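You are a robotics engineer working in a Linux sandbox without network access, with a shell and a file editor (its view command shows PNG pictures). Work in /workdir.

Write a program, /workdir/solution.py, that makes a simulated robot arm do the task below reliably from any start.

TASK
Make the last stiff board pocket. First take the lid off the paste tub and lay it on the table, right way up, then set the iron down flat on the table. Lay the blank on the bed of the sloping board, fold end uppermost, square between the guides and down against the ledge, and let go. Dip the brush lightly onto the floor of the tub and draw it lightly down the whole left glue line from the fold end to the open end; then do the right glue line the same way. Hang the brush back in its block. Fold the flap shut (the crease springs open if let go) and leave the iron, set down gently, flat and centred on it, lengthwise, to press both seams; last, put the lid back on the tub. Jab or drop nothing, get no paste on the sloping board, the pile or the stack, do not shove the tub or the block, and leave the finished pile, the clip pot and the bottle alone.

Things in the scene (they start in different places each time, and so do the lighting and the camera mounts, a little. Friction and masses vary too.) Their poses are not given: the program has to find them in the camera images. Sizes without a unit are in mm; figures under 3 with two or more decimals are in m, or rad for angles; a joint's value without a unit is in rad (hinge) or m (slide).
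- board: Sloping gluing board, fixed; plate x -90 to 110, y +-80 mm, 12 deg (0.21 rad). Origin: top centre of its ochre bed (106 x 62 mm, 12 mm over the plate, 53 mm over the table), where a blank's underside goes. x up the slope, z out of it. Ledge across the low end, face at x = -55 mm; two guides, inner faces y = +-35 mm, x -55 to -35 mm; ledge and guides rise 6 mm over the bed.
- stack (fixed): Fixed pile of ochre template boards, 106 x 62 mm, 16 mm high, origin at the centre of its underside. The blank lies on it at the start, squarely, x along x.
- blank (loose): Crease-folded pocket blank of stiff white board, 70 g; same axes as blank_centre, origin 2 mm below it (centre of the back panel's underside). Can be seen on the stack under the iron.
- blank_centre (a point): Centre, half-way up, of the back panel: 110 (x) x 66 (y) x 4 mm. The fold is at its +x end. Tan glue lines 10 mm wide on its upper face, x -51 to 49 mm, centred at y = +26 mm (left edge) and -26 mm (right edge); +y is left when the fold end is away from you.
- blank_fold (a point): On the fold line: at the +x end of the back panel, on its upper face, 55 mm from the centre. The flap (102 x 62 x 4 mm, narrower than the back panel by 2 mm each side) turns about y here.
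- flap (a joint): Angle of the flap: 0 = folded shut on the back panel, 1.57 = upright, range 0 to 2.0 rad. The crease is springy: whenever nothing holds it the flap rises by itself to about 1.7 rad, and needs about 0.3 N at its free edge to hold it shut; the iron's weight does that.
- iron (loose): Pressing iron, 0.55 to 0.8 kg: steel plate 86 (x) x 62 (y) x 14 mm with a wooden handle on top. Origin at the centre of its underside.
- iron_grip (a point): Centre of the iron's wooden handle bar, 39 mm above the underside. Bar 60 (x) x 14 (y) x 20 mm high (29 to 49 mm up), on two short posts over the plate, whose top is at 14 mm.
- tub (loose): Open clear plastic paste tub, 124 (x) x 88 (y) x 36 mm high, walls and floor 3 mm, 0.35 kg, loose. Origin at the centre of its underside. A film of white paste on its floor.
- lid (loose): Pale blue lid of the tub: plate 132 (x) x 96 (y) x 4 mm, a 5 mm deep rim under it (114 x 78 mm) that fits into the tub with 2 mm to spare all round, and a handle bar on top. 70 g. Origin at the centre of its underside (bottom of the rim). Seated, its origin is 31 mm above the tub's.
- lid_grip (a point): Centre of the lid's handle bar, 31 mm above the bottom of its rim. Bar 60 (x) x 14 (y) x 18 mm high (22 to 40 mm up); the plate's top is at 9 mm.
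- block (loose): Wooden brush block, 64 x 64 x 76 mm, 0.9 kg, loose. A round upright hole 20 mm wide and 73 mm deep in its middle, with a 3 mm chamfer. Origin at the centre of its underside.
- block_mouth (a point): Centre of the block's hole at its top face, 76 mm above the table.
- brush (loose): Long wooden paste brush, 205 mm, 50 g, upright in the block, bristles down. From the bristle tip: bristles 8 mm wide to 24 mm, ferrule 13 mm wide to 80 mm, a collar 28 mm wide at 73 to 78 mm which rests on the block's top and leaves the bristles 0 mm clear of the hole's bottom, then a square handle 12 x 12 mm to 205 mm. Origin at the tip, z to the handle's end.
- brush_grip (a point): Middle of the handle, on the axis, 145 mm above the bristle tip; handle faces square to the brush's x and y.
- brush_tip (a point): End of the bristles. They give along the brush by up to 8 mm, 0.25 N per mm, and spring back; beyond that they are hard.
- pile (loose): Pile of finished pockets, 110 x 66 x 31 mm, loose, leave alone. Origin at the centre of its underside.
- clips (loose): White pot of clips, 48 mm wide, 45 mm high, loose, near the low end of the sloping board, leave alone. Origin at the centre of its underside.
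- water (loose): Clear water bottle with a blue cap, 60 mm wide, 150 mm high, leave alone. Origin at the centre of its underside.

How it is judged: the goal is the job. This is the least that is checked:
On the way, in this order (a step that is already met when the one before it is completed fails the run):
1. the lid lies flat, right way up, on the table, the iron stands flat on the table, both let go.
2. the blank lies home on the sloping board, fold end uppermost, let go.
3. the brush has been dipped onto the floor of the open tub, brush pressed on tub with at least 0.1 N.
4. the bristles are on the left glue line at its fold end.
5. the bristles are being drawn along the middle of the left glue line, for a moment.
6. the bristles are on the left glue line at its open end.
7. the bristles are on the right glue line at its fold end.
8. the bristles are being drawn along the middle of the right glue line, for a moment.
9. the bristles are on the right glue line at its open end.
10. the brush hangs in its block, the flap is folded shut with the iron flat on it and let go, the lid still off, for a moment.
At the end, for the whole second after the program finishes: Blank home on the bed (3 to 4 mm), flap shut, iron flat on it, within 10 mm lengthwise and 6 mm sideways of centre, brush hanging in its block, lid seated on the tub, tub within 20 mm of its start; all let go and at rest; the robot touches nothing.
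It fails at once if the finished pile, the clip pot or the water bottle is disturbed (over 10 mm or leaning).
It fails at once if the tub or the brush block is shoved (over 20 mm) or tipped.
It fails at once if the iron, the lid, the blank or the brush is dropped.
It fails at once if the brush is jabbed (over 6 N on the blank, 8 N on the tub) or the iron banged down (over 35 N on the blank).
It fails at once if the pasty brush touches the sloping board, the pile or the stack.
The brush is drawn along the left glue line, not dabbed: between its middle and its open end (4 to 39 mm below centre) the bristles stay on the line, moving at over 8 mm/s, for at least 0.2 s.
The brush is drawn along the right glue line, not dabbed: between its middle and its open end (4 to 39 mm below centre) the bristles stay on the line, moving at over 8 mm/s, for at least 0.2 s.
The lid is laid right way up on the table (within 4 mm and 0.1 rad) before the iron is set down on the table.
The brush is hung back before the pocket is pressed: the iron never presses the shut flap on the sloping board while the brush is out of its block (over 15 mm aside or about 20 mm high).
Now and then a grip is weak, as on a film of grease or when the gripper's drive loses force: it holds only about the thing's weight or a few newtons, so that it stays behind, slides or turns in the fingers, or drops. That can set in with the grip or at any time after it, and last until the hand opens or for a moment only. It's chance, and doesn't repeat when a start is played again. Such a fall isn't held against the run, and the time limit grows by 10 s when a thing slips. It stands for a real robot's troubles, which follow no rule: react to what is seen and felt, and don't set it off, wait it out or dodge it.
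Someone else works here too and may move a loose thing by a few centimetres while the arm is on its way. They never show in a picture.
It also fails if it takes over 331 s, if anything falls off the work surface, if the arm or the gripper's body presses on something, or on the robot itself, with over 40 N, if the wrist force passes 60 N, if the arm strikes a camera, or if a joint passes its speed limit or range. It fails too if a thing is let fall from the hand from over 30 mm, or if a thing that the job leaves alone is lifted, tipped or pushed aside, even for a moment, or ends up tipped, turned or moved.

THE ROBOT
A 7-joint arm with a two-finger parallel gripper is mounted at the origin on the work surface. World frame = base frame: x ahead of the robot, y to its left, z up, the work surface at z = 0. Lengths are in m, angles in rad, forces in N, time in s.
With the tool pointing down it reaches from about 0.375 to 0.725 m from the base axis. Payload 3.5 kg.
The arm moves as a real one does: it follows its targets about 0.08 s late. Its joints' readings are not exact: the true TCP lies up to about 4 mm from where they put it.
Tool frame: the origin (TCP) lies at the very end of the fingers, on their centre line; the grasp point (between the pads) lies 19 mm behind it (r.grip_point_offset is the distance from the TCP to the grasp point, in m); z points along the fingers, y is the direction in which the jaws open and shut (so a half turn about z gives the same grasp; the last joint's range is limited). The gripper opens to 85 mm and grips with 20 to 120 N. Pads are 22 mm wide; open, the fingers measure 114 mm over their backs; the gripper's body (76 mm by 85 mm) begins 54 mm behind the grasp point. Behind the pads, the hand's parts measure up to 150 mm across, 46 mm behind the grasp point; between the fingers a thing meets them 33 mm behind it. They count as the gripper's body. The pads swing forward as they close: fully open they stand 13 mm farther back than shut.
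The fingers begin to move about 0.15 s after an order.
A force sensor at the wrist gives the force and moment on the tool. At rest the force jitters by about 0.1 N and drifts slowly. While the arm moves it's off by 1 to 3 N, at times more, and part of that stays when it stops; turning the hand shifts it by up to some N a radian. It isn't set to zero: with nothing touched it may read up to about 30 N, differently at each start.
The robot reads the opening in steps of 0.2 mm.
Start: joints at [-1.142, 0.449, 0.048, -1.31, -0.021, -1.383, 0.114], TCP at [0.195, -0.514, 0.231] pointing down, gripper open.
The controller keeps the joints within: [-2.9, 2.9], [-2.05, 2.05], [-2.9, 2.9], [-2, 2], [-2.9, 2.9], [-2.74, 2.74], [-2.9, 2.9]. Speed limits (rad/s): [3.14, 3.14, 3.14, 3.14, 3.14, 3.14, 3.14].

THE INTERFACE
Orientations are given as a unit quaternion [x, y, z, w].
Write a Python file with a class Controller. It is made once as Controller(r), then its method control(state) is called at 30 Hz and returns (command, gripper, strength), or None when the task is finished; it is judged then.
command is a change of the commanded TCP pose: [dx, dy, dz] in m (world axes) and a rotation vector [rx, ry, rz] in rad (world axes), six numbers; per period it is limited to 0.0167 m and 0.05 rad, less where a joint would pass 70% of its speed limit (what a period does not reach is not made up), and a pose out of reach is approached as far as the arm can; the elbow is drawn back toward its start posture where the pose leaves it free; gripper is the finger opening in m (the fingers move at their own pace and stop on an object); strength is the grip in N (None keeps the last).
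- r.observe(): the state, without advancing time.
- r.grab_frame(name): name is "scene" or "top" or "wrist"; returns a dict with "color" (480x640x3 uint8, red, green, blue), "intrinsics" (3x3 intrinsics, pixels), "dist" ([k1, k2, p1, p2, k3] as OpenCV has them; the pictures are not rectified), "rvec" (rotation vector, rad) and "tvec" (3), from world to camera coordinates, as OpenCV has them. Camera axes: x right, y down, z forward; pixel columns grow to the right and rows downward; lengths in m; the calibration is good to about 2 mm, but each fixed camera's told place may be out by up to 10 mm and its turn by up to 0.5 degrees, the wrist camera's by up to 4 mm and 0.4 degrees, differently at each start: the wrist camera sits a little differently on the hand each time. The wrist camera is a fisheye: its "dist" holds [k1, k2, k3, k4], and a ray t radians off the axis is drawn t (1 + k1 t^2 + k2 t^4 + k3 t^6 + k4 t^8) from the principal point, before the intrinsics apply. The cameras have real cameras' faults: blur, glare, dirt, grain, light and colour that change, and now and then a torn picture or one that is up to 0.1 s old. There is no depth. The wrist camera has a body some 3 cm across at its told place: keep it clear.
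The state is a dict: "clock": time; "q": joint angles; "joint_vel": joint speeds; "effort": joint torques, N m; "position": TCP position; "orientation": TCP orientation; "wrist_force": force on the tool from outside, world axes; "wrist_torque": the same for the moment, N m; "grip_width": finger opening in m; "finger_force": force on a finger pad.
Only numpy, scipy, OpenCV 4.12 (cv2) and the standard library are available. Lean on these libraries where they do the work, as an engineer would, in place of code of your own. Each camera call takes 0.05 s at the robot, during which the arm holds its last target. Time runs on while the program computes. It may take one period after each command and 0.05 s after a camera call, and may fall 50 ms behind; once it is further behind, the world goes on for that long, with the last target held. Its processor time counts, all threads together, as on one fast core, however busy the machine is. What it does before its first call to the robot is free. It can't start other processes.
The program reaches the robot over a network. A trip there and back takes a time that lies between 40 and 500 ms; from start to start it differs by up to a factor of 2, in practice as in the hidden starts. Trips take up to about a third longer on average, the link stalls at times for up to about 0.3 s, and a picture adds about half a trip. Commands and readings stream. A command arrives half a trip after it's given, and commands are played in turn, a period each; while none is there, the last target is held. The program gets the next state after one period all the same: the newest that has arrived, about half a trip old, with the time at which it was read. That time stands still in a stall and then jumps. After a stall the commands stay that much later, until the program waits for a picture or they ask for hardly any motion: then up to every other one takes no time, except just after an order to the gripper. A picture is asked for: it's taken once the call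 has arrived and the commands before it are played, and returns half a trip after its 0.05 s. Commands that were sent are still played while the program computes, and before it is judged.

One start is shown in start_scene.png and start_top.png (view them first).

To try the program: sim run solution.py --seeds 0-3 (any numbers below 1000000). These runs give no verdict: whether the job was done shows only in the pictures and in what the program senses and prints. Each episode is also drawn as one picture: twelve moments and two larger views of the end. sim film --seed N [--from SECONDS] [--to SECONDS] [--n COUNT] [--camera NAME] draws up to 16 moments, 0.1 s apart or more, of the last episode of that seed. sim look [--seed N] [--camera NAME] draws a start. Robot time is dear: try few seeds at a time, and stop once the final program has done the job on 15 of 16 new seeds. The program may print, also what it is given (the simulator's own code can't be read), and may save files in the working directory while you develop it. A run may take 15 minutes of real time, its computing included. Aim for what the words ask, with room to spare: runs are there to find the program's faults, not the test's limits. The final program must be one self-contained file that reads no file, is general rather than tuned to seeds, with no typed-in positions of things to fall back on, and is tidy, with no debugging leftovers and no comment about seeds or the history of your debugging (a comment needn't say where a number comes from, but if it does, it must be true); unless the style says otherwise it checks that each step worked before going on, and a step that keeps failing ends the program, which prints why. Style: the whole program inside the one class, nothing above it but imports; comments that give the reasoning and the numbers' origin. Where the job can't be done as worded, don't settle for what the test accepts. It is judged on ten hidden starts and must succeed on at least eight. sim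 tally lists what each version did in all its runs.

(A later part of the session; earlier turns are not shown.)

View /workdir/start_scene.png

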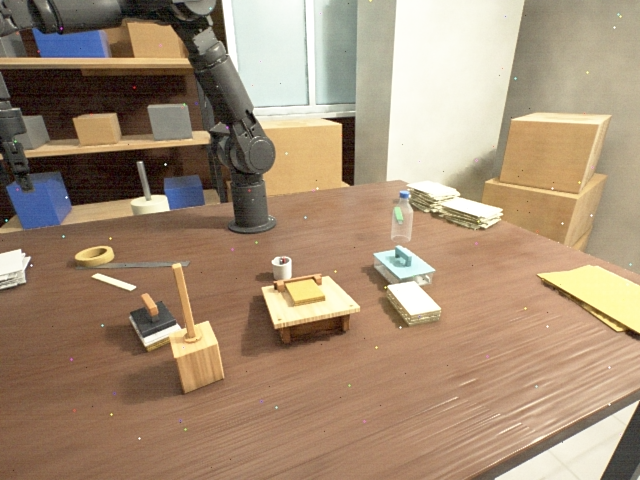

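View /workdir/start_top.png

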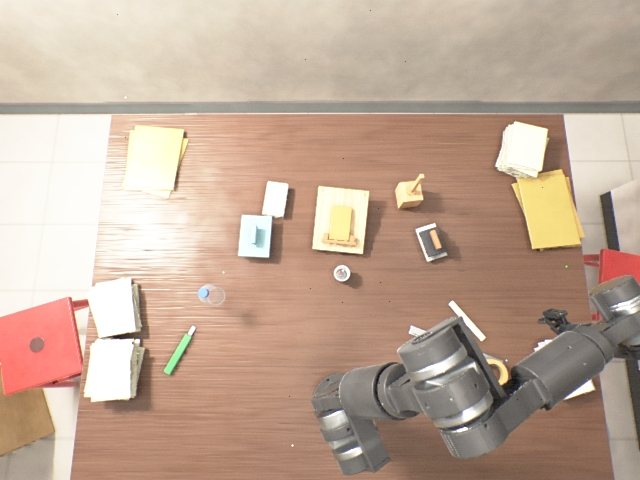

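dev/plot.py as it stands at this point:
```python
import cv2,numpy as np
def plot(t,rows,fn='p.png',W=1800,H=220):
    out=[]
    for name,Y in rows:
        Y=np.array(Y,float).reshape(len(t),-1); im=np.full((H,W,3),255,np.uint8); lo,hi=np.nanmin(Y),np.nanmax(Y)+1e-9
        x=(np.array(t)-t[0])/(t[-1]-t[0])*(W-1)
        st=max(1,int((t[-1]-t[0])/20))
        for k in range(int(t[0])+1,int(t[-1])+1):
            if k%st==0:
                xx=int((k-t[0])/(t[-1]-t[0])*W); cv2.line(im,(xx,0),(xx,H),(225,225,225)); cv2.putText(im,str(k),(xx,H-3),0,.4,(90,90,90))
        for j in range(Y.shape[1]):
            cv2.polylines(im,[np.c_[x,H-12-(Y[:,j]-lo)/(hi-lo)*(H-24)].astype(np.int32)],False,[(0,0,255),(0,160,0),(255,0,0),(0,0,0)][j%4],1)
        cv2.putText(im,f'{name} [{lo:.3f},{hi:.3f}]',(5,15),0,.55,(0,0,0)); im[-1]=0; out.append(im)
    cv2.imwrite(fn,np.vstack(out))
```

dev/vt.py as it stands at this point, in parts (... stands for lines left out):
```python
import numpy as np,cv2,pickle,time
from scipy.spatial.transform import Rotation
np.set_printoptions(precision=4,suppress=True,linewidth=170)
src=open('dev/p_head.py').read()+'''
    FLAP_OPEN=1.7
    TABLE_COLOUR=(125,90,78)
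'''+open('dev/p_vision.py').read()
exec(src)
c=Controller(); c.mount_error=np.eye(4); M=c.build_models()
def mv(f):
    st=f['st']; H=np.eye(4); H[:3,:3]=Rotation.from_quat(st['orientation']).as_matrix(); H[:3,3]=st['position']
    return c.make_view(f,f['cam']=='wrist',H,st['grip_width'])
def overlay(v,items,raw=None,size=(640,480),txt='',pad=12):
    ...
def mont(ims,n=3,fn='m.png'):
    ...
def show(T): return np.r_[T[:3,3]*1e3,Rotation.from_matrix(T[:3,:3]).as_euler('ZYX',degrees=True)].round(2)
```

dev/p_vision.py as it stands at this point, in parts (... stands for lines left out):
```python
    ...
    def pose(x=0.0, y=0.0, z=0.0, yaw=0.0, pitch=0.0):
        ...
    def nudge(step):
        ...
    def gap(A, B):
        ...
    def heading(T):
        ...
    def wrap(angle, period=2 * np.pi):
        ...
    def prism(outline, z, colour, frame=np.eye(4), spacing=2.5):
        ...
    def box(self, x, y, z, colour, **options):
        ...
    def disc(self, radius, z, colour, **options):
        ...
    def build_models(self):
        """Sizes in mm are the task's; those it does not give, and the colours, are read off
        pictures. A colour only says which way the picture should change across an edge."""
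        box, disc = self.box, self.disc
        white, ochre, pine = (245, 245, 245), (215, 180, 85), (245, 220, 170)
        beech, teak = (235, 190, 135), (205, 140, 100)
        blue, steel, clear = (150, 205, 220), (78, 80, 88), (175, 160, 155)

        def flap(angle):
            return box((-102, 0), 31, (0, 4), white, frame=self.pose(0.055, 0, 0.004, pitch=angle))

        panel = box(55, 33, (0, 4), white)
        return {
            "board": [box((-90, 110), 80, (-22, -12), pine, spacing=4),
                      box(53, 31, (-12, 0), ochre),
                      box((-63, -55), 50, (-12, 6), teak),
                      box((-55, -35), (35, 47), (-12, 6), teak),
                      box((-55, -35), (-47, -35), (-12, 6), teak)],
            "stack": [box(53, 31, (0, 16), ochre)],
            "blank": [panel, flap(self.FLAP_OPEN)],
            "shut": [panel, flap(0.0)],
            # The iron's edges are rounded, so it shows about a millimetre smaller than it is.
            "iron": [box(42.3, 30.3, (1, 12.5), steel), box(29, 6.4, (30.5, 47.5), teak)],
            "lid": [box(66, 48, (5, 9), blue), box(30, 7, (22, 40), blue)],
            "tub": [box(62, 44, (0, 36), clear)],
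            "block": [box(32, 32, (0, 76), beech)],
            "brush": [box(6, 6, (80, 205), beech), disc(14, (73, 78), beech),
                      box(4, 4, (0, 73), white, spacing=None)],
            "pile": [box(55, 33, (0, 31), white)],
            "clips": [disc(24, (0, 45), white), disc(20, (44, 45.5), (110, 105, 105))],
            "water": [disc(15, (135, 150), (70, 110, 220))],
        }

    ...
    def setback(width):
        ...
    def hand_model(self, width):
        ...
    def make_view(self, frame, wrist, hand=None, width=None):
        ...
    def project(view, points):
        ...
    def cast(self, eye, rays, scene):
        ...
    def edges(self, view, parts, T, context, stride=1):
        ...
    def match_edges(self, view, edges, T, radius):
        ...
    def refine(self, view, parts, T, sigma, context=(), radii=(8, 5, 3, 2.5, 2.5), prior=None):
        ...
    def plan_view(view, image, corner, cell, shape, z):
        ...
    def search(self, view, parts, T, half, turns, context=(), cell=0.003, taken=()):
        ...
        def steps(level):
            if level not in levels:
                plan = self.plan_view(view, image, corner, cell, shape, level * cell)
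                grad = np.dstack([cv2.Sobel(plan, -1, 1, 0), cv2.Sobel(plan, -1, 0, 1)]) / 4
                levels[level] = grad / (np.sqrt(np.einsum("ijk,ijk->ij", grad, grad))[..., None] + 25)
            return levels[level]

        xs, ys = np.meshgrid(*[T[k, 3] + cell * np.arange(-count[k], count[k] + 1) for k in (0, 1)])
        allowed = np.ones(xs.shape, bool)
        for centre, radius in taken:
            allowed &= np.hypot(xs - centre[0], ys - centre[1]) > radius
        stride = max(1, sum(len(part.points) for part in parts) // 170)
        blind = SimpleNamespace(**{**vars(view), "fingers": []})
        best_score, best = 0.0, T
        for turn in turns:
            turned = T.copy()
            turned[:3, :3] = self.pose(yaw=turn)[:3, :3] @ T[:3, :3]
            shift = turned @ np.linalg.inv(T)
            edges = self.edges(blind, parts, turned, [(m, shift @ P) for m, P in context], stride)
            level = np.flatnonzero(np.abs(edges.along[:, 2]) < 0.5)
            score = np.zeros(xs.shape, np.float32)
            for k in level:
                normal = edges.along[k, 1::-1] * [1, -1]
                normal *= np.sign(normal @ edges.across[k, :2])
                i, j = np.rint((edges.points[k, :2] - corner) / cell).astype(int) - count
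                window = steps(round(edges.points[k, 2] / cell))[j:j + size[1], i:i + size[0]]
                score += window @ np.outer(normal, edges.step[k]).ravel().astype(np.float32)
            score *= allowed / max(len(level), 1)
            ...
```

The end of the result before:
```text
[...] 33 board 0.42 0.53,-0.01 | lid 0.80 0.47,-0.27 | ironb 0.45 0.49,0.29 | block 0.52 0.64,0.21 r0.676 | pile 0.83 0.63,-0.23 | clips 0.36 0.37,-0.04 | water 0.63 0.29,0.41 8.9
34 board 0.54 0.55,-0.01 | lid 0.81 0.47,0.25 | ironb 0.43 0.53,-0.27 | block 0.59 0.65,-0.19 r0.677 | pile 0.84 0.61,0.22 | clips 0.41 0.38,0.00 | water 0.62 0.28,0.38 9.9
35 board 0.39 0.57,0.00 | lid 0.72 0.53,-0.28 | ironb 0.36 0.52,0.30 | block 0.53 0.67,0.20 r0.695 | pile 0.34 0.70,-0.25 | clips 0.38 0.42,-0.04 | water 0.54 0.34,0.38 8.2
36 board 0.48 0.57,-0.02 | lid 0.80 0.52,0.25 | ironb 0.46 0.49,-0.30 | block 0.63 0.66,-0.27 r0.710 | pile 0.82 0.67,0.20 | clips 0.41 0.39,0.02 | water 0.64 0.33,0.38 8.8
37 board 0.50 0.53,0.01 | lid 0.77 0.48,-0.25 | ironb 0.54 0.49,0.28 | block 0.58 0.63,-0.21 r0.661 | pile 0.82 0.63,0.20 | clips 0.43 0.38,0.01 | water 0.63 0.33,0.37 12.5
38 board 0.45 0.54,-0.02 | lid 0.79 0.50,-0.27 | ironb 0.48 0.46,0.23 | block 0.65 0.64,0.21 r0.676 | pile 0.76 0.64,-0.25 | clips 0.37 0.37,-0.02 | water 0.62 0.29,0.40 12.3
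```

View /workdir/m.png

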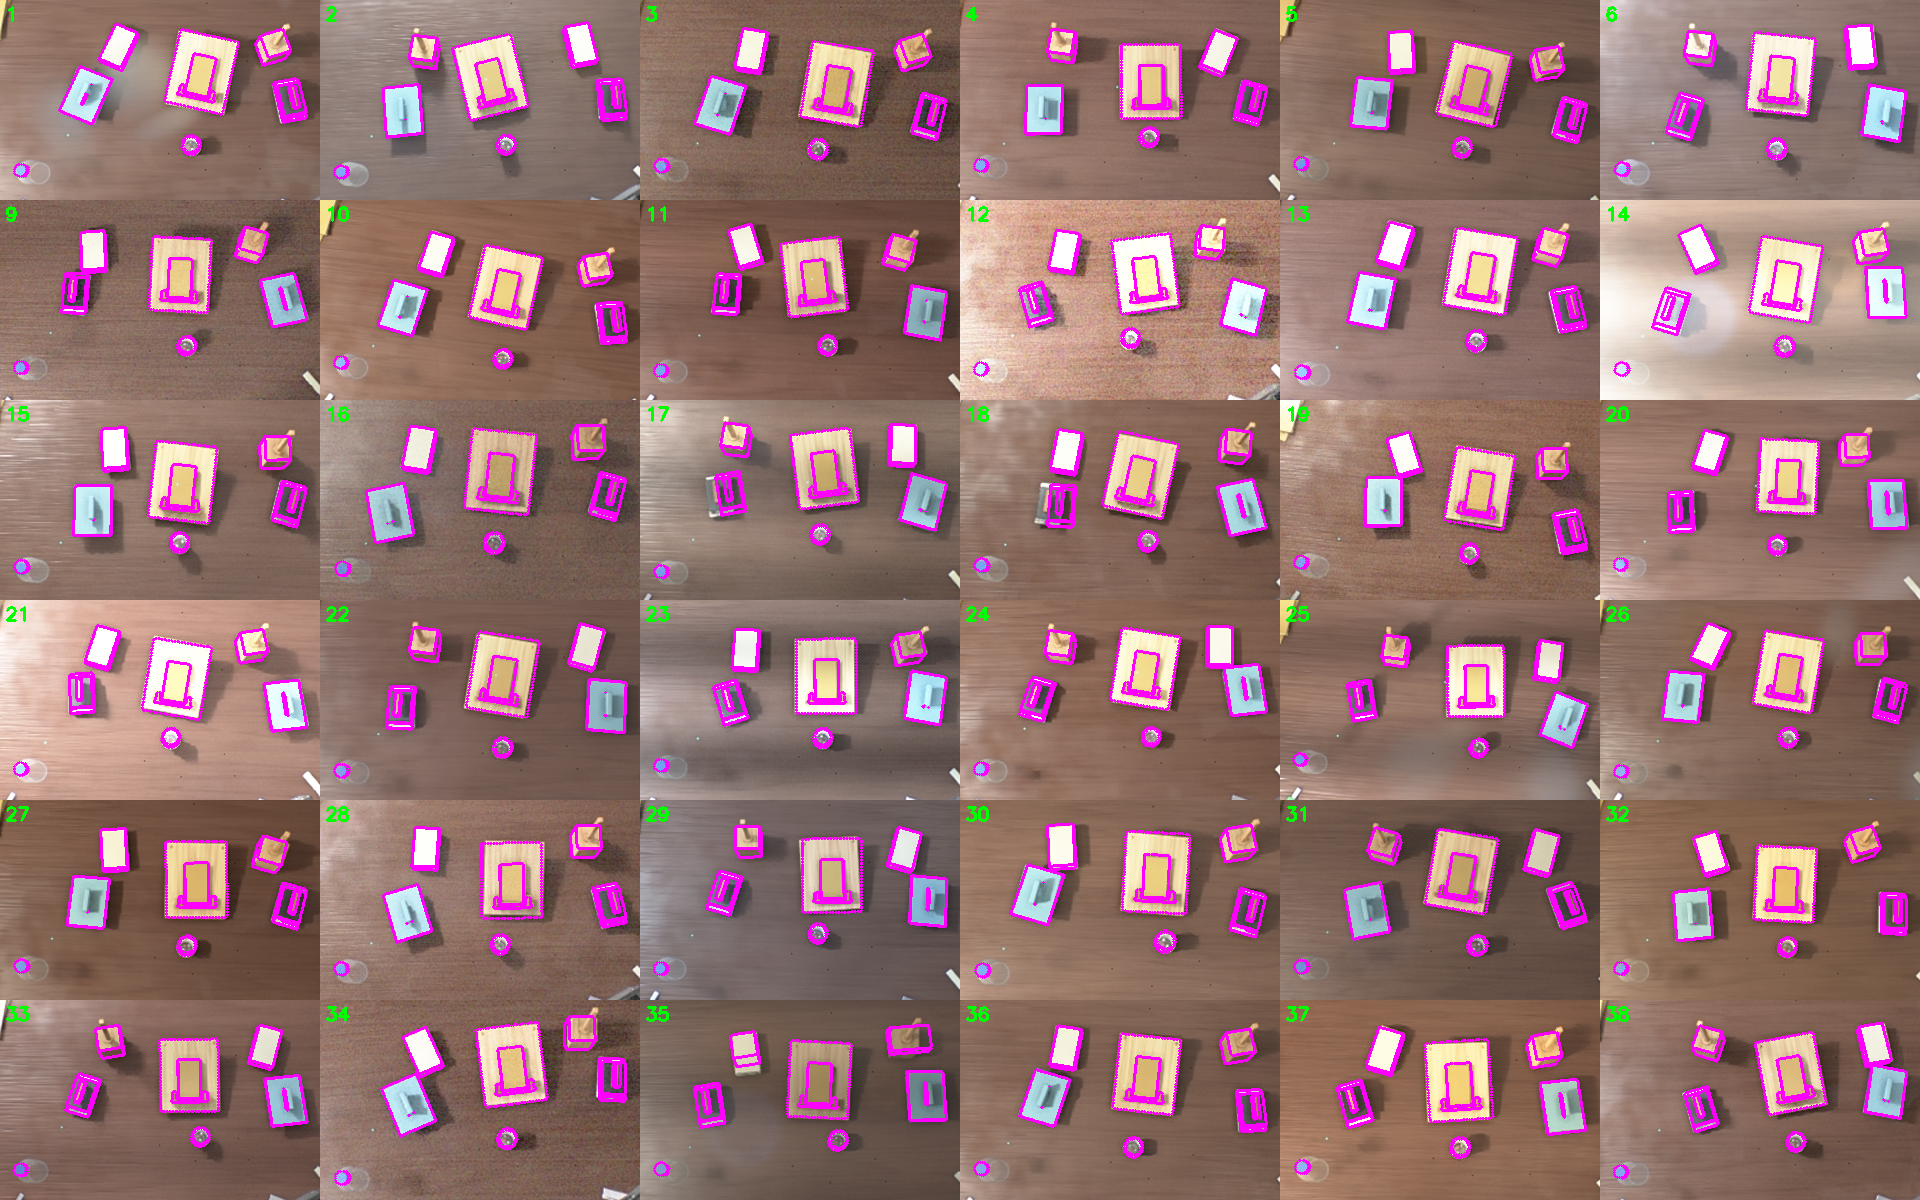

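```bash
cd /workdir; python3 - <<'E'
s=open('dev/p_vision.py').read()
old=s[s.index("            score = np.zeros(xs.shape, np.float32)"):s.index("            score *= allowed")]
new='''            score, responses = np.zeros(xs.shape, np.float32), {}
            for k in level:
                normal = edges.along[k, 1::-1] * [1, -1]
                normal *= np.sign(normal @ edges.across[k, :2])
                # The points of one straight edge share a response map and differ only by a shift.
                key = round(edges.points[k, 2] / cell), *np.outer(normal, edges.step[k]).round(2).flat
                if key not in responses:
                    responses[key] = (np.float32(key[1:]) @ steps(key[0])).reshape(shape[::-1])
                i, j = np.rint((edges.points[k, :2] - corner) / cell).astype(int) - count
                score += responses[key][j:j + size[1], i:i + size[0]]
'''
s=s.replace(old,new)
s=s.replace('''                levels[level] = grad / (np.sqrt(np.einsum("ijk,ijk->ij", grad, grad))[..., None] + 25)''','''                grad = np.ascontiguousarray(grad.reshape(-1, 6).T)
                levels[level] = grad / (np.linalg.norm(grad, axis=0) + 25)''')
s=s.replace('''        def flap(angle):
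            return box((-102, 0), 31, (0, 4), white, frame=self.pose(0.055, 0, 0.004, pitch=angle))

        panel = box(55, 33, (0, 4), white)
''','''        # The iron's edges are rounded, so it shows about a millimetre smaller than it is.
        iron = [box(42.3, 30.3, (1, 12.5), steel), box(29, 6.4, (30.5, 47.5), teak)]
        # The open flap's angle is not sure, so it only hides things.
        flap = box((-102, 0), 31, (0, 4), white, spacing=None,
                   frame=self.pose(0.055, 0, 0.004, pitch=self.FLAP_OPEN))
        glue = [box((-51, 49), (y - 5, y + 5), (4, 4.1), tan) for y in (26, -26)]

        def shut(z):
            return [box(55, 33, (z, z + 4), white), box((-47, 55), 31, (z + 4, z + 8), white)]

''')
s=s.replace('''            "blank": [panel, flap(self.FLAP_OPEN)],
            "shut": [panel, flap(0.0)],
            # The iron's edges are rounded, so it shows about a millimetre smaller than it is.
            "iron": [box(42.3, 30.3, (1, 12.5), steel), box(29, 6.4, (30.5, 47.5), teak)],
''','''            "blank": [box(55, 33, (0, 4), white), *glue, flap],
            "shut blank": shut(0),
            "iron": iron,
            "iron on blank": iron + shut(-8),
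''').replace("beech, teak = (235, 190, 135), (205, 140, 100)","beech, teak, tan = (235, 190, 135), (205, 140, 100), (225, 200, 155)")
open('dev/p_vision.py','w').write(s)
E
cat > dev/p_top.py <<'E'
    """Makes one board pocket.

    The job is a generator that yields one command a period. Things are found by fitting box
    models to the edges in the pictures: roughly from the top camera, then closely from the wrist
    camera just before each grip and each setting down. A held thing and its goal are measured by
    the same camera from nearly the same arm pose, so the errors of arm and camera cancel; the last
    millimetres are done by touch. Poses are 4 x 4 matrices in the frame of the joints' readings.
    """

    class Failure(Exception):
        """The job cannot go on."""

    class Retry(Exception):
        """This try at a step went wrong."""

    RATE = 30
    OPEN = 0.085
    SLOPE = 0.21
    FLAP_OPEN = 1.7
    TABLE_COLOUR = (125, 90, 78)
    TRIES = 4
    UP = np.array([0.0, 0.0, 1.0])
    POINT_DOWN = np.diag([1.0, -1.0, -1.0, 1.0])
    # An empty hand at this height clears the tallest thing, the hanging brush (208 mm).
    CRUISE = 0.24
    # Width between the pads, and grip force, for each thing that is carried.
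    GRIPS = {"lid": (0.014, 50), "iron": (0.014, 90), "blank": (0.066, 35), "brush": (0.012, 60)}
    # Radius round the origin and height of each thing, for keeping clear of it.
    BULK = {"board": (0.13, 0.025), "stack": (0.062, 0.016), "blank": (0.064, 0.008),
            "iron": (0.053, 0.049), "lid": (0.082, 0.04), "tub": (0.076, 0.036),
            "block": (0.046, 0.076), "brush": (0.014, 0.205), "pile": (0.064, 0.031),
            "clips": (0.024, 0.045), "water": (0.03, 0.15)}
    # How far a thing lying on a known surface may be from where a search puts it (m and rad).
    RESTING = (0.01, 0.01, 0.003, 0.006, 0.006, 0.1)

    def __init__(self, r):
        self.r = r
        self.models = self.build_models()
        self.mount_error = np.eye(4)
        self.where = {}
        self.flap_shut = True
        self.held = self.in_hand = self.held_width = None
        self.state = self.target = self.top_view = None
        self.forces = deque(maxlen=8)
        self.opening, self.strength = self.OPEN, 50
        self.job = self.make_pocket()

    def control(self, state):
        if self.state is None or state["clock"] > self.state["clock"]:
            self.forces.append(np.array(state["wrist_force"]))
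        self.state = state
        if self.target is None:
            self.target = self.hand()
        try:
            return next(self.job), self.opening, self.strength
        except StopIteration:
            self.say("done")
        except self.Failure as reason:
            self.say(f"stopped: {reason}")
        return None

    def say(self, text):
        print(f"{self.state['clock']:6.1f} s  {text}")

E
cat > dev/p_motion.py <<'E'

    # -------------------------------------------------------------------- motion

    def hand(self):
        T = np.eye(4)
        T[:3, :3] = Rotation.from_quat(self.state["orientation"]).as_matrix()
        T[:3, 3] = self.state["position"]
        return T

    def force(self, samples):
        return np.median(list(self.forces)[-samples:], axis=0)

    @staticmethod
    def shifted(T, by):
        T = T.copy()
        T[:3, 3] += by
        return T

    def at_height(self, T, z):
        return self.shifted(T, (z - T[2, 3]) * self.UP)

    @staticmethod
    def overreach(T):
        """How far the wrist would be outside its safe distance from the shoulder.

        Fitted to the arm's own readings: the shoulder is 0.248 m up, the wrist 0.321 m behind the
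        TCP, and the two links span 0.786 m when straight (where the elbow may flip) and 0.43 m at
        the elbow's limit.
        """
        span = np.linalg.norm(T[:3, 3] - 0.321 * T[:3, 2] - [0, 0, 0.248])
        return max(span - 0.772, 0.437 - span, 0.0)

    def send(self, T):
        """Command pose T for one period. Fingers that close further have lost what they held."""
        turn = Rotation.from_matrix(T[:3, :3] @ self.target[:3, :3].T).as_rotvec()
        step, self.target = np.r_[T[:3, 3] - self.target[:3, 3], turn], T
        yield step
        if self.held and self.state["grip_width"] < self.held_width - 0.006:
            name, self.held = self.held, None
            self.where[name] = self.hand() @ self.in_hand
            raise self.Retry(f"the {name} slipped out of the fingers")

    def pause(self, seconds):
        for _ in range(round(seconds * self.RATE)):
            yield from self.send(self.target)

    def settle(self):
        """Wait until the readings, which come late, show the hand at its target, or for 1.5 s."""
        for _ in range(round(1.5 * self.RATE)):
            error = self.gap(self.target, self.hand())
            if np.linalg.norm(error[:3]) < 0.0005 and np.linalg.norm(error[3:]) < 0.003:
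                break
            yield from self.send(self.target)

    def follow(self, path, seconds):
        """Run along path(0 to 1), starting and ending at rest."""
        for u in np.linspace(0, 1, int(seconds * self.RATE) + 2)[1:]:
            yield from self.send(path(u * u * (3 - 2 * u)))

    def line(self, A, B, bend=np.zeros(3)):
        """Path from pose A to pose B, its middle moved aside by bend."""
        turn = self.gap(A, B)[3:]

        def path(s):
            return self.shifted(A @ self.nudge(np.r_[0, 0, 0, s * turn]),
                                s * (B[:3, 3] - A[:3, 3]) + 4 * s * (1 - s) * bend)
        return path

    def move(self, T, speed=0.25, bend=np.zeros(3)):
        if self.overreach(T) > 0:
            raise self.Failure(f"the hand cannot reach {T[:3, 3].round(3)}")
        error = self.gap(self.target, T)
        length, angle = np.linalg.norm(error[:3]) + 2 * np.linalg.norm(bend), np.linalg.norm(error[3:])
        # The eased profile peaks at 1.5 times its mean speed and accelerates by 6 length / time^2,
        # kept to 0.7 m/s^2.
        seconds = max(1.5 * length / speed, 1.5 * angle / 0.9, np.sqrt(6 * length / 0.7))
        yield from self.follow(self.line(self.target, T, bend), seconds)

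    def obstacles(self):
        """Name, centre, radius and top of each thing that is not in the hand."""
        found = [(name, T[:2, 3], self.BULK[name][0], T[2, 3] + self.BULK[name][1])
                 for name, T in self.where.items() if name != self.held]
        if not self.flap_shut and self.held != "blank":
            edge = self.where["blank"] @ [0.065, 0, 0.106, 1]
            found.append(("flap", edge[:2], 0.035, edge[2]))
        return found

    def travel(self, T):
        """Go to T on a level curve that passes round whatever is taller than the hand or its load,
        and does not carry a load over the things that must be left alone."""
        height = max(self.target[2, 3], T[2, 3])
        if height > self.target[2, 3] + 0.002:
            yield from self.move(self.at_height(self.target, height))
        goal = self.at_height(T, height)
        # Lowest point and radius of fingers, knuckles and camera, in the tool frame.
        body = [((0, 0, 0), 0.05), ((0, 0, -0.045), 0.08), ((0.068, 0.014, -0.12), 0.03)]
        if self.held:
            body.append((self.in_hand[:3, 3], self.BULK[self.held][0]))
        if self.held == "blank":
            body.append(((self.in_hand @ [0.06, 0, 0, 1])[:3], 0.04))
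        s = np.linspace(0, 1, 21)
        poses = np.array([self.line(self.target, goal)(u) for u in s])

        def cost(bend):
            bent = poses.copy()
            bent[:, :3, 3] += np.outer(4 * s * (1 - s), bend)
            total = np.linalg.norm(np.diff(bent[:, :3, 3], axis=0), axis=1).sum()
            total += 20 * sum(map(self.overreach, bent))
            for point, radius in body:
                track = bent @ [*point, 1]
                for name, centre, size, top in obstacles:
                    # 40 mm to spare, since someone may have moved the thing.
                    depth = np.maximum(radius + size + 0.04 - np.linalg.norm(track[:, :2] - centre, axis=1), 0)
                    total += 100 * np.sum(depth ** 2 * (track[:, 2] < top + 0.012))
                    if self.held and name in ("pile", "clips", "water"):
                        total += 3 * np.sum(depth ** 2)
            return total

        obstacles = self.obstacles()
        way = goal[:3, 3] - self.target[:3, 3]
        bend = min((k * np.cross(self.UP, way) for k in np.linspace(-0.4, 0.4, 17)), key=cost)
        yield from self.move(goal, bend=bend)
        if height > T[2, 3]:
            yield from self.move(T)

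    def feel(self, direction, travel, limit, lead=0.0015):
        """Creep along direction until the wrist feels limit newtons, or for the whole travel.

        The command never runs more than lead ahead of the last reading, which bounds the push
        however late the readings come. Gives whether something was felt.
        """
        yield from self.settle()
        yield from self.pause(0.25)
        zero, start, origin, sent = self.force(5), self.target, self.hand()[:3, 3], 0.0
        for _ in range(round((travel / lead + 2) * self.RATE)):
            gone = (self.hand()[:3, 3] - origin) @ direction
            if (zero - self.force(3)) @ direction > limit:
                yield from self.move(self.shifted(start, gone * direction))
                return True
            if gone > travel - 0.0003:
                break
            sent = max(sent, min(sent + 2.5 * lead / self.RATE, gone + lead, travel))
            yield from self.send(self.shifted(start, sent * direction))
        return False

    def set_fingers(self, opening):
        """Order an opening and wait until it is reached or the fingers have stopped on something."""
        self.opening = opening
        widths, start = [], self.state["grip_width"]
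        for _ in range(3 * self.RATE):
            yield from self.send(self.target)
            width, clock = self.state["grip_width"], self.state["clock"]
            widths.append((clock, width))
            still = [t for t, w in widths if abs(w - width) < 0.0004]
            if abs(width - opening) < 0.001 or (abs(width - start) > 0.002 and clock - still[0] > 0.25):
                break

    # ------------------------------------------------------------------- looking

    def look(self, camera="wrist"):
        # The arm runs 0.08 s late and a picture may be 0.1 s old.
        yield from self.pause(0.35)
        frame = self.r.grab_frame(camera)
        self.state = self.r.observe()
        # All commands have been played by now, so whatever the arm did not reach can be dropped.
        self.target = self.hand()
        return self.make_view(frame, camera == "wrist", self.target, self.state["grip_width"])

    def model(self, name):
        return self.models["shut blank" if name == "blank" and self.flap_shut else name]

    def around(self, name, T):
        """The posed models near T that may hide the named thing or show behind it."""
        return [(self.model(other), P) for other, P in self.where.items()
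                if other != name and np.linalg.norm(P[:2, 3] - T[:2, 3]) < 0.17]

    def spot(self, view, name, guess, half=0.06, turn=0.4):
        """Search for a resting thing near a guess and fit it. Gives its pose and the fit's quality."""
        riders = {"iron": ("blank", "stack") if self.flap_shut else (), "block": ("brush",),
                  "blank": ("iron",) if self.flap_shut else ()}.get(name, ())
        riders = [other for other in riders if other != self.held]
        pattern = self.models["iron on blank"] if "blank" in riders else self.model(name)
        T, _ = self.search(view, pattern, guess, half, np.arange(-turn, turn + 0.01, 0.08))
        shift = T @ np.linalg.inv(guess)
        context = [(self.model(other), shift @ P if other in riders else P)
                   for other, P in self.where.items()
                   if other != name and np.linalg.norm(P[:2, 3] - T[:2, 3]) < 0.17]
        return self.refine(view, self.model(name), T, self.RESTING, context)

    def calibrate_wrist(self):
        """Find how the camera sits on the hand from where the pads show, at three openings."""
        shifts = []
        for opening in (0.06, 0.04, 0.025):
            self.opening = opening
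            yield from self.pause(0.35)
            view = yield from self.look()
            parts = view.fingers[0][0]
            view.fingers = [(parts[2:], view.hand)]
            T, quality = self.refine(view, parts[:2], view.hand, [0.003] * 3 + [0.001] * 3,
                                     self.around(None, view.hand), radii=(12, 8, 5, 3, 2.5))
            if quality > 0.6:
                shifts.append(view.camera[:3, :3].T @ (view.hand[:3, 3] - T[:3, 3]))
        self.opening = self.OPEN
        if not shifts:
            raise self.Retry("the pads do not show in the wrist camera")
        self.mount_error = self.mount_error @ self.pose(*np.median(shifts, axis=0))

E
cat > dev/p_task.py <<'E'
    # ---------------------------------------------------------------------- task

    def survey(self):
        view = self.top_view = yield from self.look("top")
        half_turn, taken = np.arange(-1.5, 1.6, 0.1), []
        # The most distinct things first; each one found is closed to the rest.
        for name, z, turns in (("board", 0.053, np.arange(-0.6, 0.61, 0.06)), ("lid", 0.031, half_turn),
                               ("pile", 0, half_turn), ("block", 0, np.arange(-0.75, 0.8, 0.15)),
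                               ("iron", 0.024, half_turn), ("clips", 0, [0]), ("water", 0, [0])):
            middle = self.pose(0.52, 0, z, pitch=-self.SLOPE * (name == "board"))
            T, score = self.search(view, self.models["iron on blank" if name == "iron" else name],
                                   middle, (0.27, 0.5), turns, cell=0.004, taken=taken)
            self.where[name] = T
            taken.append((T[:2, 3], self.BULK[name][0] + 0.01))
        self.put_riders()
        board = self.where["board"]
        over_board = self.pose(*board[:2, 3], 0.15, self.heading(board)) @ self.POINT_DOWN
        yield from self.travel(self.at_height(over_board, 0.27))
        view = yield from self.look()
        for name in ("board", "lid", "pile", "block", "iron"):
            T, quality = self.spot(view, name, self.where[name])
            if quality > 0.4:
                self.where[name] = T
            self.put_riders()
        yield from self.move(over_board)
        yield from self.calibrate_wrist()
        view = yield from self.look()
        self.where["board"], quality = self.spot(view, "board", self.where["board"], 0.015, 0.08)

    def put_riders(self):
        """At the start the things that lie under or in others are where those others are."""
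        w = self.where
        w["blank"], w["stack"] = w["iron"] @ self.pose(z=-0.008), w["iron"] @ self.pose(z=-0.024)
        w["tub"], w["brush"] = w["lid"] @ self.pose(z=-0.031), w["block"] @ self.pose(z=0.003)

    def facing_out(self, T, period):
        """T turned by a multiple of its symmetry so that its x points away from the robot."""
        aside = self.heading(T) - np.arctan2(T[1, 3], T[0, 3])
        return T @ self.pose(yaw=self.wrap(aside, period) - aside)

    def grip_pose(self, name, T):
        if name == "brush":
            T = self.facing_out(T, np.pi / 2)
            return T @ self.pose(z=0.18, pitch=-0.15) @ self.pose(z=-0.0187) @ self.POINT_DOWN
        z = {"lid": 0.016, "iron": 0.021, "blank": -0.004 - self.setback(0.066)}[name]
        return T @ self.pose(z=z) @ self.POINT_DOWN

    def find(self, name):
        """Hover over a thing and measure it, again from its new place if it was not where expected."""
        rise = {"lid": 0.05, "iron": 0.05, "blank": 0.065, "brush": 0.07}[name]
        subject = "block" if name == "brush" else name
        for _ in range(self.TRIES):
            hover = self.shifted(self.grip_pose(name, self.where[name]), rise * self.UP)
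            if np.linalg.norm(hover[:2, 3] - self.target[:2, 3]) > 0.06:
                yield from self.travel(self.at_height(hover, max(hover[2, 3], 0.19)))
            yield from self.move(hover)
            view = yield from self.look()
            T, quality = self.spot(view, subject, self.where[subject])
            if quality < 0.35:
                continue
            moved = np.linalg.norm(T[:2, 3] - self.where[subject][:2, 3])
            self.where[subject] = T
            if name == "brush":
                T = self.facing_out(T, np.pi / 2) @ self.pose(z=0.003)
                T, quality = self.refine(view, self.models["brush"], T, (0.002, 0.002, 0.001, 0.01, 0.01, 0.2),
                                         self.around("brush", T))
                self.where["brush"] = T
            if name == "iron" and self.flap_shut:
                self.put_stack(view)
            if moved < 0.012:
                return
        raise self.Failure(f"cannot find the {name}")

    def put_stack(self, view):
        T = self.where["iron"] @ self.pose(z=-0.008)
        self.where["stack"] = T @ self.pose(z=-0.016)
        self.where["blank"], _ = self.refine(view, self.model("blank"), T, self.RESTING, self.around("blank", T))
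        self.where["stack"] = self.where["blank"] @ self.pose(z=-0.016)

    def pick(self, name):
        yield from self.find(name)
        width, self.strength = self.GRIPS[name]
        grip = self.grip_pose(name, self.where[name])
        yield from self.move(self.shifted(grip, 0.03 * self.UP))
        yield from self.move(grip, 0.08)
        yield from self.set_fingers(0.0)
        if abs(self.state["grip_width"] - width) > 0.005:
            raise self.Retry(f"the fingers closed to {1000 * self.state['grip_width']:.0f} mm on the {name}")
        self.held, self.held_width = name, self.state["grip_width"]
        self.in_hand = np.linalg.inv(self.hand()) @ self.where[name]
        self.in_hand[1, 3] = 0

    def check_hold(self):
        view = yield from self.look()
        name, T = self.held, view.hand @ self.in_hand
        T, quality = self.refine(view, self.model(name), T, (0.003, 0.002, 0.003, 0.01, 0.02, 0.02), self.around(name, T))
        self.seen_in_hand = np.linalg.inv(view.hand) @ T
        self.say(f"hold {name} q {quality:.2f} {self.gap(self.in_hand, self.seen_in_hand) * 1000}")
        if name == "lid":
            self.in_hand = self.seen_in_hand
        return view

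    def holding_at(self, T):
        """The hand's pose that puts the held thing at T."""
        return T @ np.linalg.inv(self.in_hand)

    def let_go(self, rise=0.05):
        name, self.held = self.held, None
        self.where[name] = self.hand() @ self.in_hand
        yield from self.set_fingers(self.OPEN)
        yield from self.move(self.shifted(self.target, rise * self.UP))

    def free_place(self, name):
        """The nearest place on the table, within easy reach, that is clear of all that was found
        and looks bare from the top camera."""
        cell, corner, radius = 0.005, np.array([0.1, -0.7]), self.BULK[name][0]
        plan = self.plan_view(self.top_view, self.top_view.image, corner, cell, (140, 280), 0.0)
        plan = cv2.GaussianBlur(plan, (0, 0), 1.2)
        steps = cv2.morphologyEx(plan, cv2.MORPH_GRADIENT, np.ones((3, 3))).max(2)
        size = 2 * round((radius + 0.015) / cell) + 1
        clutter = cv2.dilate(steps, cv2.getStructuringElement(cv2.MORPH_ELLIPSE, (size, size)))
        places = corner + cell * np.dstack(np.meshgrid(np.arange(140), np.arange(280)))
        reach = np.linalg.norm(places, axis=2)
        cost = np.linalg.norm(places - self.where[name][:2, 3], axis=2) + 0.005 * np.maximum(clutter - 20, 0)
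        cost[(reach < 0.46) | (reach > 0.68)] = np.inf
        for other, centre, size, top in self.obstacles():
            # Room for the thing, or for the open hand beside something tall.
            room = size + (max(radius, 0.08) if top > 0.06 else radius) + 0.02
            cost[np.linalg.norm(places - centre, axis=2) < room] = np.inf
        if not np.isfinite(cost.min()):
            raise self.Failure(f"no free place for the {name}")
        return self.pose(*places.reshape(-1, 2)[cost.argmin()], 0, self.heading(self.where[name]))

    def lay_aside(self, name):
        yield from self.pick(name)
        place = self.free_place(name)
        rise = 0.03 if name == "lid" else 0.115
        yield from self.move(self.shifted(self.target, rise * self.UP), 0.1)
        if name == "iron":
            self.flap_shut = False
        yield from self.check_hold()
        yield from self.travel(self.holding_at(self.at_height(place, 0.03)))
        yield from self.check_hold()
        yield from self.move(self.holding_at(self.at_height(place, 0.005)), 0.08)
        touched = yield from self.feel(-self.UP, 0.011, 2.5)
        self.say(f"touched {touched} {(self.hand() @ self.in_hand)[2, 3]}")
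        yield from self.let_go()
        view = yield from self.look()
        self.where[name], quality = self.spot(view, name, self.where[name])

    def lay_blank(self):
        yield from self.pick("blank")
        yield from self.move(self.shifted(self.target, 0.065 * self.UP), 0.1)
        yield from self.check_hold()
        home = self.where["board"]
        yield from self.travel(self.holding_at(home @ self.pose(0.003, 0, 0.035)))
        view = yield from self.check_hold()
        self.where["blank"] = view.hand @ self.in_hand
        home, quality = self.refine(view, self.models["board"], home, (0.002, 0.002, 0.002, 0.004, 0.004, 0.005), self.around("board", home))
        self.where["board"] = home
        yield from self.move(self.holding_at(home @ self.pose(0.003, 0, 0.011)), 0.08)
        touched = yield from self.feel(-home[:3, 2], 0.015, 2.5)
        self.say(f"touched {touched} {self.gap(home, self.hand() @ self.in_hand) * 1000}")
        yield from self.move(self.shifted(self.target, 0.0007 * home[:3, 2]))
        touched = yield from self.feel(-home[:3, 0], 0.006, 2.0)
        self.say(f"touched {touched} {self.gap(home, self.hand() @ self.in_hand) * 1000}")
        yield from self.let_go(0.065)
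        view = yield from self.look()
        self.where["blank"], quality = self.refine(view, self.model("blank"), home, self.RESTING, self.around("blank", home))

    def brush_at(self, point, heading, lean):
        """Hand pose with the brush's tip at a point, its handle leaning toward the robot."""
        return self.holding_at(self.pose(*point[:3], heading, -lean))

    def paste(self):
        yield from self.pick("brush")
        yield from self.move(self.shifted(self.target, 0.09 * self.UP), 0.1)
        yield from self.check_hold()
        tub = self.where["tub"]
        heading = self.heading(self.where["board"])
        yield from self.travel(self.brush_at(tub[:3, 3] + 0.06 * self.UP, heading, 0))
        view = yield from self.check_hold()
        yield from self.move(self.brush_at(tub[:3, 3] + 0.008 * self.UP, heading, 0), 0.1)
        touched = yield from self.feel(-self.UP, 0.011, 0.7)
        yield from self.pause(0.8)
        self.say(f"dip {touched} {self.gap(tub, self.hand() @ self.in_hand) * 1000}")
        yield from self.move(self.shifted(self.target, 0.095 * self.UP), 0.15)
        blank = self.where["blank"]
        yield from self.travel(self.brush_at(blank @ [0, 0, 0.04, 1], heading, 0.15))
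        view = yield from self.check_hold()
        blank, quality = self.refine(view, self.model("blank"), blank, self.RESTING, self.around("blank", blank))
        for y in (0.026, -0.026):
            yield from self.move(self.brush_at(blank @ [0.045, y, 0.025, 1], heading, 0.28))
            yield from self.check_hold()
            yield from self.move(self.brush_at(blank @ [0.045, y, 0.008, 1], heading, 0.28), 0.08)
            touched = yield from self.feel(-blank[:3, 2], 0.01, 0.7)
            yield from self.pause(0.8)
            tip = np.linalg.inv(blank) @ (self.target @ self.in_hand)[:, 3]
            self.say(f"line {touched} {tip * 1000}")
            yield from self.follow(lambda s: self.brush_at(blank @ [0.045 - 0.091 * s, y, tip[2], 1], heading, 0.28 - 0.2 * s), 3.0)
            yield from self.check_hold()
            yield from self.move(self.shifted(self.target, 0.03 * self.UP), 0.1)
        block = self.where["brush"]
        yield from self.travel(self.holding_at(self.shifted(block, 0.09 * self.UP)))
        view = yield from self.check_hold()
        self.where["brush"] = view.hand @ self.in_hand
        T, quality = self.spot(view, "block", self.where["block"])
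        self.where["block"] = T
        yield from self.move(self.holding_at(self.facing_out(T, np.pi / 2) @ self.pose(z=0.083)))
        touched = yield from self.feel(-self.UP, 0.074, 3, lead=0.008)
        touched = yield from self.feel(-self.UP, 0.01, 2.5)
        self.say(f"hung {touched} {self.gap(T, self.hand() @ self.in_hand) * 1000}")
        yield from self.let_go(0.07)
        yield from self.look()

    def press(self):
        yield from self.pick("iron")
        yield from self.move(self.shifted(self.target, 0.03 * self.UP), 0.1)
        yield from self.check_hold()
        blank = self.where["blank"]
        yield from self.travel(self.holding_at(blank @ self.pose(0.05, 0, 0.125)))
        yield from self.check_hold()

        def folding(s):
            angle, radius = 1.9 - 1.8 * s, 0.08 + 0.016 * s
            return self.holding_at(blank @ self.pose(0.055 + 0.043 - radius * np.cos(angle), 0, 0.008 + radius * np.sin(angle)))
        yield from self.move(self.holding_at(blank @ self.pose(0.125, 0, 0.125)))
        yield from self.move(folding(0))
        yield from self.follow(folding, 3.0)
        yield from self.check_hold()
        yield from self.move(self.holding_at(blank @ self.pose(0.002, 0, 0.012)), 0.05)
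        touched = yield from self.feel(-blank[:3, 2], 0.009, 3.5)
        self.say(f"pressed {touched} {self.gap(blank, self.hand() @ self.in_hand) * 1000}")
        yield from self.let_go()
        self.flap_shut = True
        yield from self.look()

    def close_tub(self):
        tub = self.where["tub"]
        yield from self.travel(self.at_height(self.grip_pose("lid", tub), 0.1))
        view = yield from self.look()
        T, quality = self.spot(view, "tub", tub)
        yield from self.pick("lid")
        yield from self.move(self.shifted(self.target, 0.06 * self.UP), 0.1)
        yield from self.travel(self.holding_at(tub @ self.pose(z=0.06)))
        yield from self.check_hold()
        yield from self.move(self.holding_at(tub @ self.pose(z=0.04)), 0.08)
        touched = yield from self.feel(-self.UP, 0.014, 2.5)
        self.say(f"seated {touched} {self.gap(tub, self.hand() @ self.in_hand) * 1000}")
        yield from self.let_go()
        view = yield from self.look()
        T, quality = self.spot(view, "lid", self.where["lid"])

    def make_pocket(self):
        try:
            yield from self.survey()
            yield from self.lay_aside("lid")
            self.where["tub"] = self.seat @ self.pose(z=-0.031)
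            yield from self.lay_aside("iron")
            yield from self.lay_blank()
            yield from self.paste()
            yield from self.press()
            yield from self.close_tub()
        except self.Retry as e:
            self.say(f"retry {e}")
E
sed -i 's/^        place = self.free_place(name)/        self.seat = self.where["lid"]\n        place = self.free_place(name)/' dev/p_task.py
cat > dev/p_head.py <<'E'
from collections import deque
from types import SimpleNamespace

import cv2
import numpy as np
from scipy.spatial import ConvexHull
from scipy.spatial.transform import Rotation


class Controller:
E
cat > dev/harness.py <<'E'


import pickle, os
np.set_printoptions(precision=2, suppress=True, linewidth=170)
Inner = Controller
def _show(T): return np.r_[T[:3,3]*1e3,Rotation.from_matrix(T[:3,:3]).as_euler('ZYX',degrees=True)].round(1)
class Controller(Inner):
    out=None; nview=0
    def control(s, st):
        if s.out is None:
            tag='%d'%abs(round(st['wrist_force'][0]*1000)); print('TAG',tag)
            s.out=open(f'data/run_{tag}.pkl','wb'); s.txt=open(f'data/run_{tag}.txt','w')
        r=Inner.control(s,st)
        pickle.dump(('log',dict(st,cp=s.target[:3,3].copy(),w=s.opening)),s.out)
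        if r is None: s.out.flush()
        return r
    def note(s,t):
        s.txt.write(f"{s.state['clock']:6.1f} {t}\n"); s.txt.flush()
    def say(s,t):
        Inner.say(s,t); s.note('>> '+t)
    def make_view(s,frame,wrist,hand=None,width=None):
        v=Inner.make_view(s,frame,wrist,hand,width); v.id=s.nview; s.nview+=1
        pickle.dump(('frame',dict(frame,id=v.id,wrist=wrist,hand=hand,width=width,mount=s.mount_error,st=s.state,where=dict(s.where),held=s.held,in_hand=s.in_hand,shut=s.flap_shut)),s.out); s.out.flush()
        return v
    def nameof(s,parts):
        for k,m in s.models.items():
            if m is parts: return k
        return 'pads'
    def refine(s,view,parts,T,sigma,context=(),**k):
        R,q=Inner.refine(s,view,parts,T,sigma,context,**k); n=s.nameof(parts)
        pickle.dump(('fit',dict(id=view.id,name=n,T0=T,T=R,q=q,sigma=sigma,ctx=[(s.nameof(m),P) for m,P in context])),s.out)
        s.note(f"  v{view.id} fit {n} q={q:.2f} {_show(R)} d={(s.gap(T,R)*1e3).round(1)}")
        return R,q
    def search(s,view,parts,T,*a,**k):
        R,q=Inner.search(s,view,parts,T,*a,**k); s.note(f"  v{view.id} search {s.nameof(parts)} s={q:.2f} {_show(R)}"); return R,q
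E
cat > dev/build.sh <<'E'
cd /workdir; cat dev/p_head.py dev/p_top.py dev/p_vision.py dev/p_motion.py dev/p_task.py > solution.py; cat solution.py dev/harness.py > dev/run.py; python3 -m py_compile dev/run.py
E
cat > dev/vt.py <<'E'
import numpy as np,cv2,pickle,time,sys
sys.path.insert(0,'dev')
from plot import plot
exec(open('solution.py').read())
np.set_printoptions(precision=2,suppress=True,linewidth=170)
c=Controller(None); M=c.models
def load(tag):
    d={'log':[],'frame':[],'fit':[]}
    with open(f'data/run_{tag}.pkl','rb') as f:
        while True:
            try: k,x=pickle.load(f)
            except Exception: break
            d[k].append(x)
    return d
def mv(f):
    c.mount_error=f['mount']; c.where=dict(f['where']); c.held=f['held']; c.in_hand=f['in_hand']; c.flap_shut=f['shut']; c.state=f['st']
    return c.make_view(f,f['wrist'],f['hand'],f['width'])
def overlay(v,items,raw=None,size=(640,480),txt='',pad=12):
    pts=[]
    for parts,T,ctx in items:
        e=c.edges(v,parts,T,ctx)
        if len(e.points): pts.append(c.project(v,e.points)[0])
    pts=np.vstack(pts) if pts else np.array([[0,0],[640,480.]]); lo=pts.min(0)-pad; hi=pts.max(0)+pad; s=min(size[0]/(hi-lo)[0],size[1]/(hi-lo)[1]); ce=(lo+hi)/2
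    A=np.array([[s,0,size[0]/2-s*ce[0]],[0,s,size[1]/2-s*ce[1]]])
    im=cv2.warpAffine(np.ascontiguousarray((v.image if raw is None else raw)[...,::-1]).astype(np.uint8),A,size,flags=cv2.INTER_CUBIC)
    for p in pts: cv2.circle(im,tuple(np.rint(A@np.r_[p,1]).astype(int).tolist()),1,(255,0,255),-1)
    cv2.putText(im,txt,(5,20),0,.6,(0,200,0),2); return im
def mont(ims,n=3,fn='m.png'):
    ims=list(ims)
    while len(ims)%n: ims.append(ims[0]*0)
    cv2.imwrite(fn,np.vstack([np.hstack(ims[i:i+n]) for i in range(0,len(ims),n)]))
def show(T): return np.r_[T[:3,3]*1e3,Rotation.from_matrix(T[:3,:3]).as_euler('ZYX',degrees=True)].round(1)
E
cat > dev/v.py <<'E'
# v.py tag raw|fit|plot args
exec(open('dev/vt.py').read())
d=load(sys.argv[1]); mode=sys.argv[2]; a=eval(sys.argv[3]); fn=sys.argv[4] if len(sys.argv)>4 else 'm.png'
if mode=='raw':
    ims=[]
    for i in a:
        im=d['frame'][i]['color'][...,::-1].copy(); cv2.putText(im,f"v{i} t={d['frame'][i]['st']['clock']:.1f}",(5,20),0,.7,(0,255,0),2); ims.append(im)
    mont(ims,fn=fn)
if mode=='fit':
    ims=[]
    for i in a:
        f=d['frame'][i]; v=mv(f); last={}
        for x in d['fit']:
            if x['id']==i and x['name']!='pads' and (x['name'] not in last or x['q']>last[x['name']]['q']): last[x['name']]=x
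        ims.append(overlay(v,[(M[x['name']],x['T'],[(M[n],P) for n,P in x['ctx']]) for x in last.values()],f['color'],txt=f'v{i} '+' '.join(f"{x['name']} {x['q']:.2f}" for x in last.values()),pad=25))
    mont(ims,fn=fn)
if mode=='plot':
    L=[l for l in d['log'] if a[0]<=l['clock']<=a[1]]; g=lambda k:np.array([l[k] for l in L])
    plot(g('clock'),[('F',g('wrist_force')-g('wrist_force')[0]),('z',np.c_[g('position')[:,2],g('cp')[:,2]]*1e3),('xy',g('position')[:,:2]-g('position')[0,:2]),('w',g('grip_width')*1e3),('ff',g('finger_force'))],fn)
E
sh dev/build.sh; time sim run dev/run.py --seeds 0; cat data/run_*.txt
```

```text
seed 0: ran (67.7 s, 1.43 s of it while the program computed)
  peaks (forces smoothed over 0.04 s; joint_speed as a share of its limit): {'wrist_N': 9.04, 'joint_speed': 0.23}
  printed:
    TAG 9323
      19.8 s  hold lid q 0.85 [ 0.11  0.07 -0.48  1.07  5.75  1.11]
      22.5 s  hold lid q 0.88 [-0.19 -0.04 -0.15  0.18  1.19 -0.12]
      27.9 s  touched True -0.0027032573571344823
      42.2 s  hold iron q 0.64 [  1.46  -0.14   1.13 -24.83   6.11 -13.71]
      45.2 s  hold iron q 0.61 [ 0.15  1.9  -4.03 -6.91 10.74 -8.11]
      54.4 s  touched True -0.005075576196734113
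      66.2 s  stopped: cannot find the blank
seed 0 drawn, picture: /workdir/pics/film_3_0.png
1 run
   0.7   v0 search board s=0.48 [556.  -16.   53.  -10.3 -12.    0. ]
   0.7   v0 search lid s=0.77 [508.  296.   31.  -17.2   0.    0. ]
   0.7   v0 search pile s=0.78 [648.  212.    0.  -22.9   0.    0. ]
   0.7   v0 search block s=0.63 [ 636.  -212.     0.    17.2    0.     0. ]
   0.7   v0 search iron on blank s=0.45 [ 492.  -256.    24.    11.5    0.     0. ]
   0.7   v0 search clips s=0.40 [376.  12.   0.   0.   0.   0.]
   0.7   v0 search water s=0.60 [308. 424.   0.   0.   0.   0.]
   6.5   v1 search board s=0.60 [544.  -16.   53.  -10.3 -12.    0. ]
   6.5   v1 fit board q=0.72 [544.1 -11.9  52.8 -11.7 -11.9   0.4] d=[ -0.6   4.   -0.    1.3   2.1 -22.9]
   6.5   v1 search lid s=0.66 [499.  299.   31.  -21.8   0.    0. ]
   6.5   v1 fit lid q=0.91 [498.6 299.5  30.  -20.8   0.    0. ] d=[-0.6  0.3 -1.   0.   0.3 16.4]
   6.5   v1 search pile s=0.83 [639.  212.    0.  -22.9   0.    0. ]
   6.5   v1 fit pile q=0.99 [638.  211.7  -1.1 -22.1   0.2   0.3] d=[-0.8 -0.7 -1.1  4.9  3.4 13.4]
   6.5   v1 search block s=0.69 [ 624.  -209.     0.    17.2    0.     0. ]
   6.5   v1 fit block q=0.90 [ 623.3 -209.     0.9   15.5    0.7    0. ] d=[ -0.6   0.2   0.9   0.8  11.7 -29.6]
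   6.5   v1 search iron on blank s=0.42 [ 480.  -250.    24.    11.5    0.     0. ]
   6.5   v1 fit iron q=0.60 [ 482.2 -251.1   22.1    8.9   -0.    -0. ] d=[  2.   -1.5  -1.9  -0.7  -0.5 -44.8]
   9.0   v2 fit pads q=0.79 [ 552.9  -17.5  152.3  -10.3    0.  -180. ] d=[-2.7  2.1 -2.4 -0.   0.   0.1]
  10.1   v3 fit pads q=0.72 [ 552.5  -17.1  150.9  -10.3   -0.  -180. ] d=[-3.3  1.9 -0.9 -0.   0.   0. ]
  11.2   v4 fit pads q=0.78 [ 551.9  -17.   150.5  -10.3    0.  -180. ] d=[-3.8  1.8 -0.5  0.   0.   0. ]
  12.0   v5 search board s=0.55 [550.1 -11.9  52.8 -11.7 -11.9   0.4]
  12.0   v5 fit board q=0.67 [548.  -11.7  51.3 -11.7 -11.7   0.3] d=[-2.4 -0.2 -1.1 -1.7  3.4 -0.3]
  16.3   v6 search lid s=0.80 [501.6 293.5  30.  -20.8   0.    0. ]
  16.3   v6 fit lid q=0.92 [500.  294.9  29.1 -20.5   0.3   0.1] d=[-2.   0.7 -0.8  1.2  4.4  6.5]
  19.8   v7 fit lid q=0.85 [500.7 295.1  58.9 -20.4   0.5   0.2] d=[ 0.1  0.1 -0.5  1.1  5.8  1.1]
  19.8 >> hold lid q 0.85 [ 0.11  0.07 -0.48  1.07  5.75  1.11]
  22.5   v8 fit lid q=0.88 [460.4 474.6  29.9 -20.5   0.    0. ] d=[-0.2 -0.  -0.1  0.2  1.2 -0.1]
  22.5 >> hold lid q 0.88 [-0.19 -0.04 -0.15  0.18  1.19 -0.12]
  27.9 >> touched True -0.0027032573571344823
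  30.1   v9 search lid s=0.82 [459.8 475.3  -2.7 -20.3   0.    0. ]
  30.1   v9 fit lid q=0.92 [459.5 475.8  -2.6 -20.3   0.3   0.1] d=[-0.4  0.3  0.1  1.   4.4 -0.1]
  37.5   v10 search iron on blank s=0.46 [ 485.2 -251.1   22.1    8.9   -0.    -0. ]
  37.5   v10 fit iron q=0.58 [ 485.7 -250.6   18.8    8.5   -0.1    0.1] d=[ 0.5  0.4 -3.3  2.2 -2.  -6.8]
  37.5   v10 fit shut blank q=0.86 [ 486.9 -251.4   16.2    8.8    0.     0.1] d=[ 1.1 -0.9  5.4  0.3  3.3  5.6]
  42.2   v11 fit iron q=0.64 [ 487.3 -250.7  135.5    7.8    0.2   -1.3] d=[  1.5  -0.1   1.1 -24.8   6.1 -13.7]
  42.2 >> hold iron q 0.64 [  1.46  -0.14   1.13 -24.83   6.11 -13.71]
  45.2   v12 fit iron q=0.61 [ 534.  -378.9   25.5    7.9    0.7   -0.4] d=[ 0.2  1.9 -4.  -6.9 10.7 -8.1]
  45.2 >> hold iron q 0.61 [ 0.15  1.9  -4.03 -6.91 10.74 -8.11]
  54.4 >> touched True -0.005075576196734113
  56.8   v13 search iron s=0.26 [ 538.9 -376.3   -5.1    8.6   -0.1   -0. ]
  56.8   v13 fit iron q=0.57 [ 535.1 -377.5  -10.4    8.1   -0.1   -0.3] d=[-4.  -0.6 -5.3 -4.3 -0.5 -9.5]
  60.7   v14 search blank s=0.21 [ 525.9 -311.4   16.2    4.2    0.     0.1]
  60.7   v14 fit blank q=0.36 [ 525.9 -309.6   23.1    8.7    0.     0. ] d=[ 0.1  1.8  6.9 -1.6 -0.4 77.5]
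  64.4   v15 search blank s=0.26 [ 495.9 -264.6   23.1    4.1    0.     0. ]
  64.4   v15 fit blank q=0.27 [ 494.9 -264.9   23.2    8.6    0.     0.1] d=[-1.  -0.2  0.1  0.9  0.2 79.2]
  65.3   v16 search blank s=0.25 [ 495.9 -264.6   23.1    4.1    0.     0. ]
  65.3   v16 fit blank q=0.27 [ 494.9 -264.9   23.2    8.6    0.     0.1] d=[-1.  -0.2  0.1  1.   0.2 78.2]
  66.2   v17 search blank s=0.26 [ 495.9 -264.6   23.1    4.1    0.     0. ]
  66.2   v17 fit blank q=0.27 [ 494.9 -264.9   23.2    8.6    0.     0.1] d=[-1.  -0.2  0.1  1.   0.2 79.5]
  66.2 >> stopped: cannot find the blank

real	2m22.881s
user	0m0.033s
sys	0m0.021s
```

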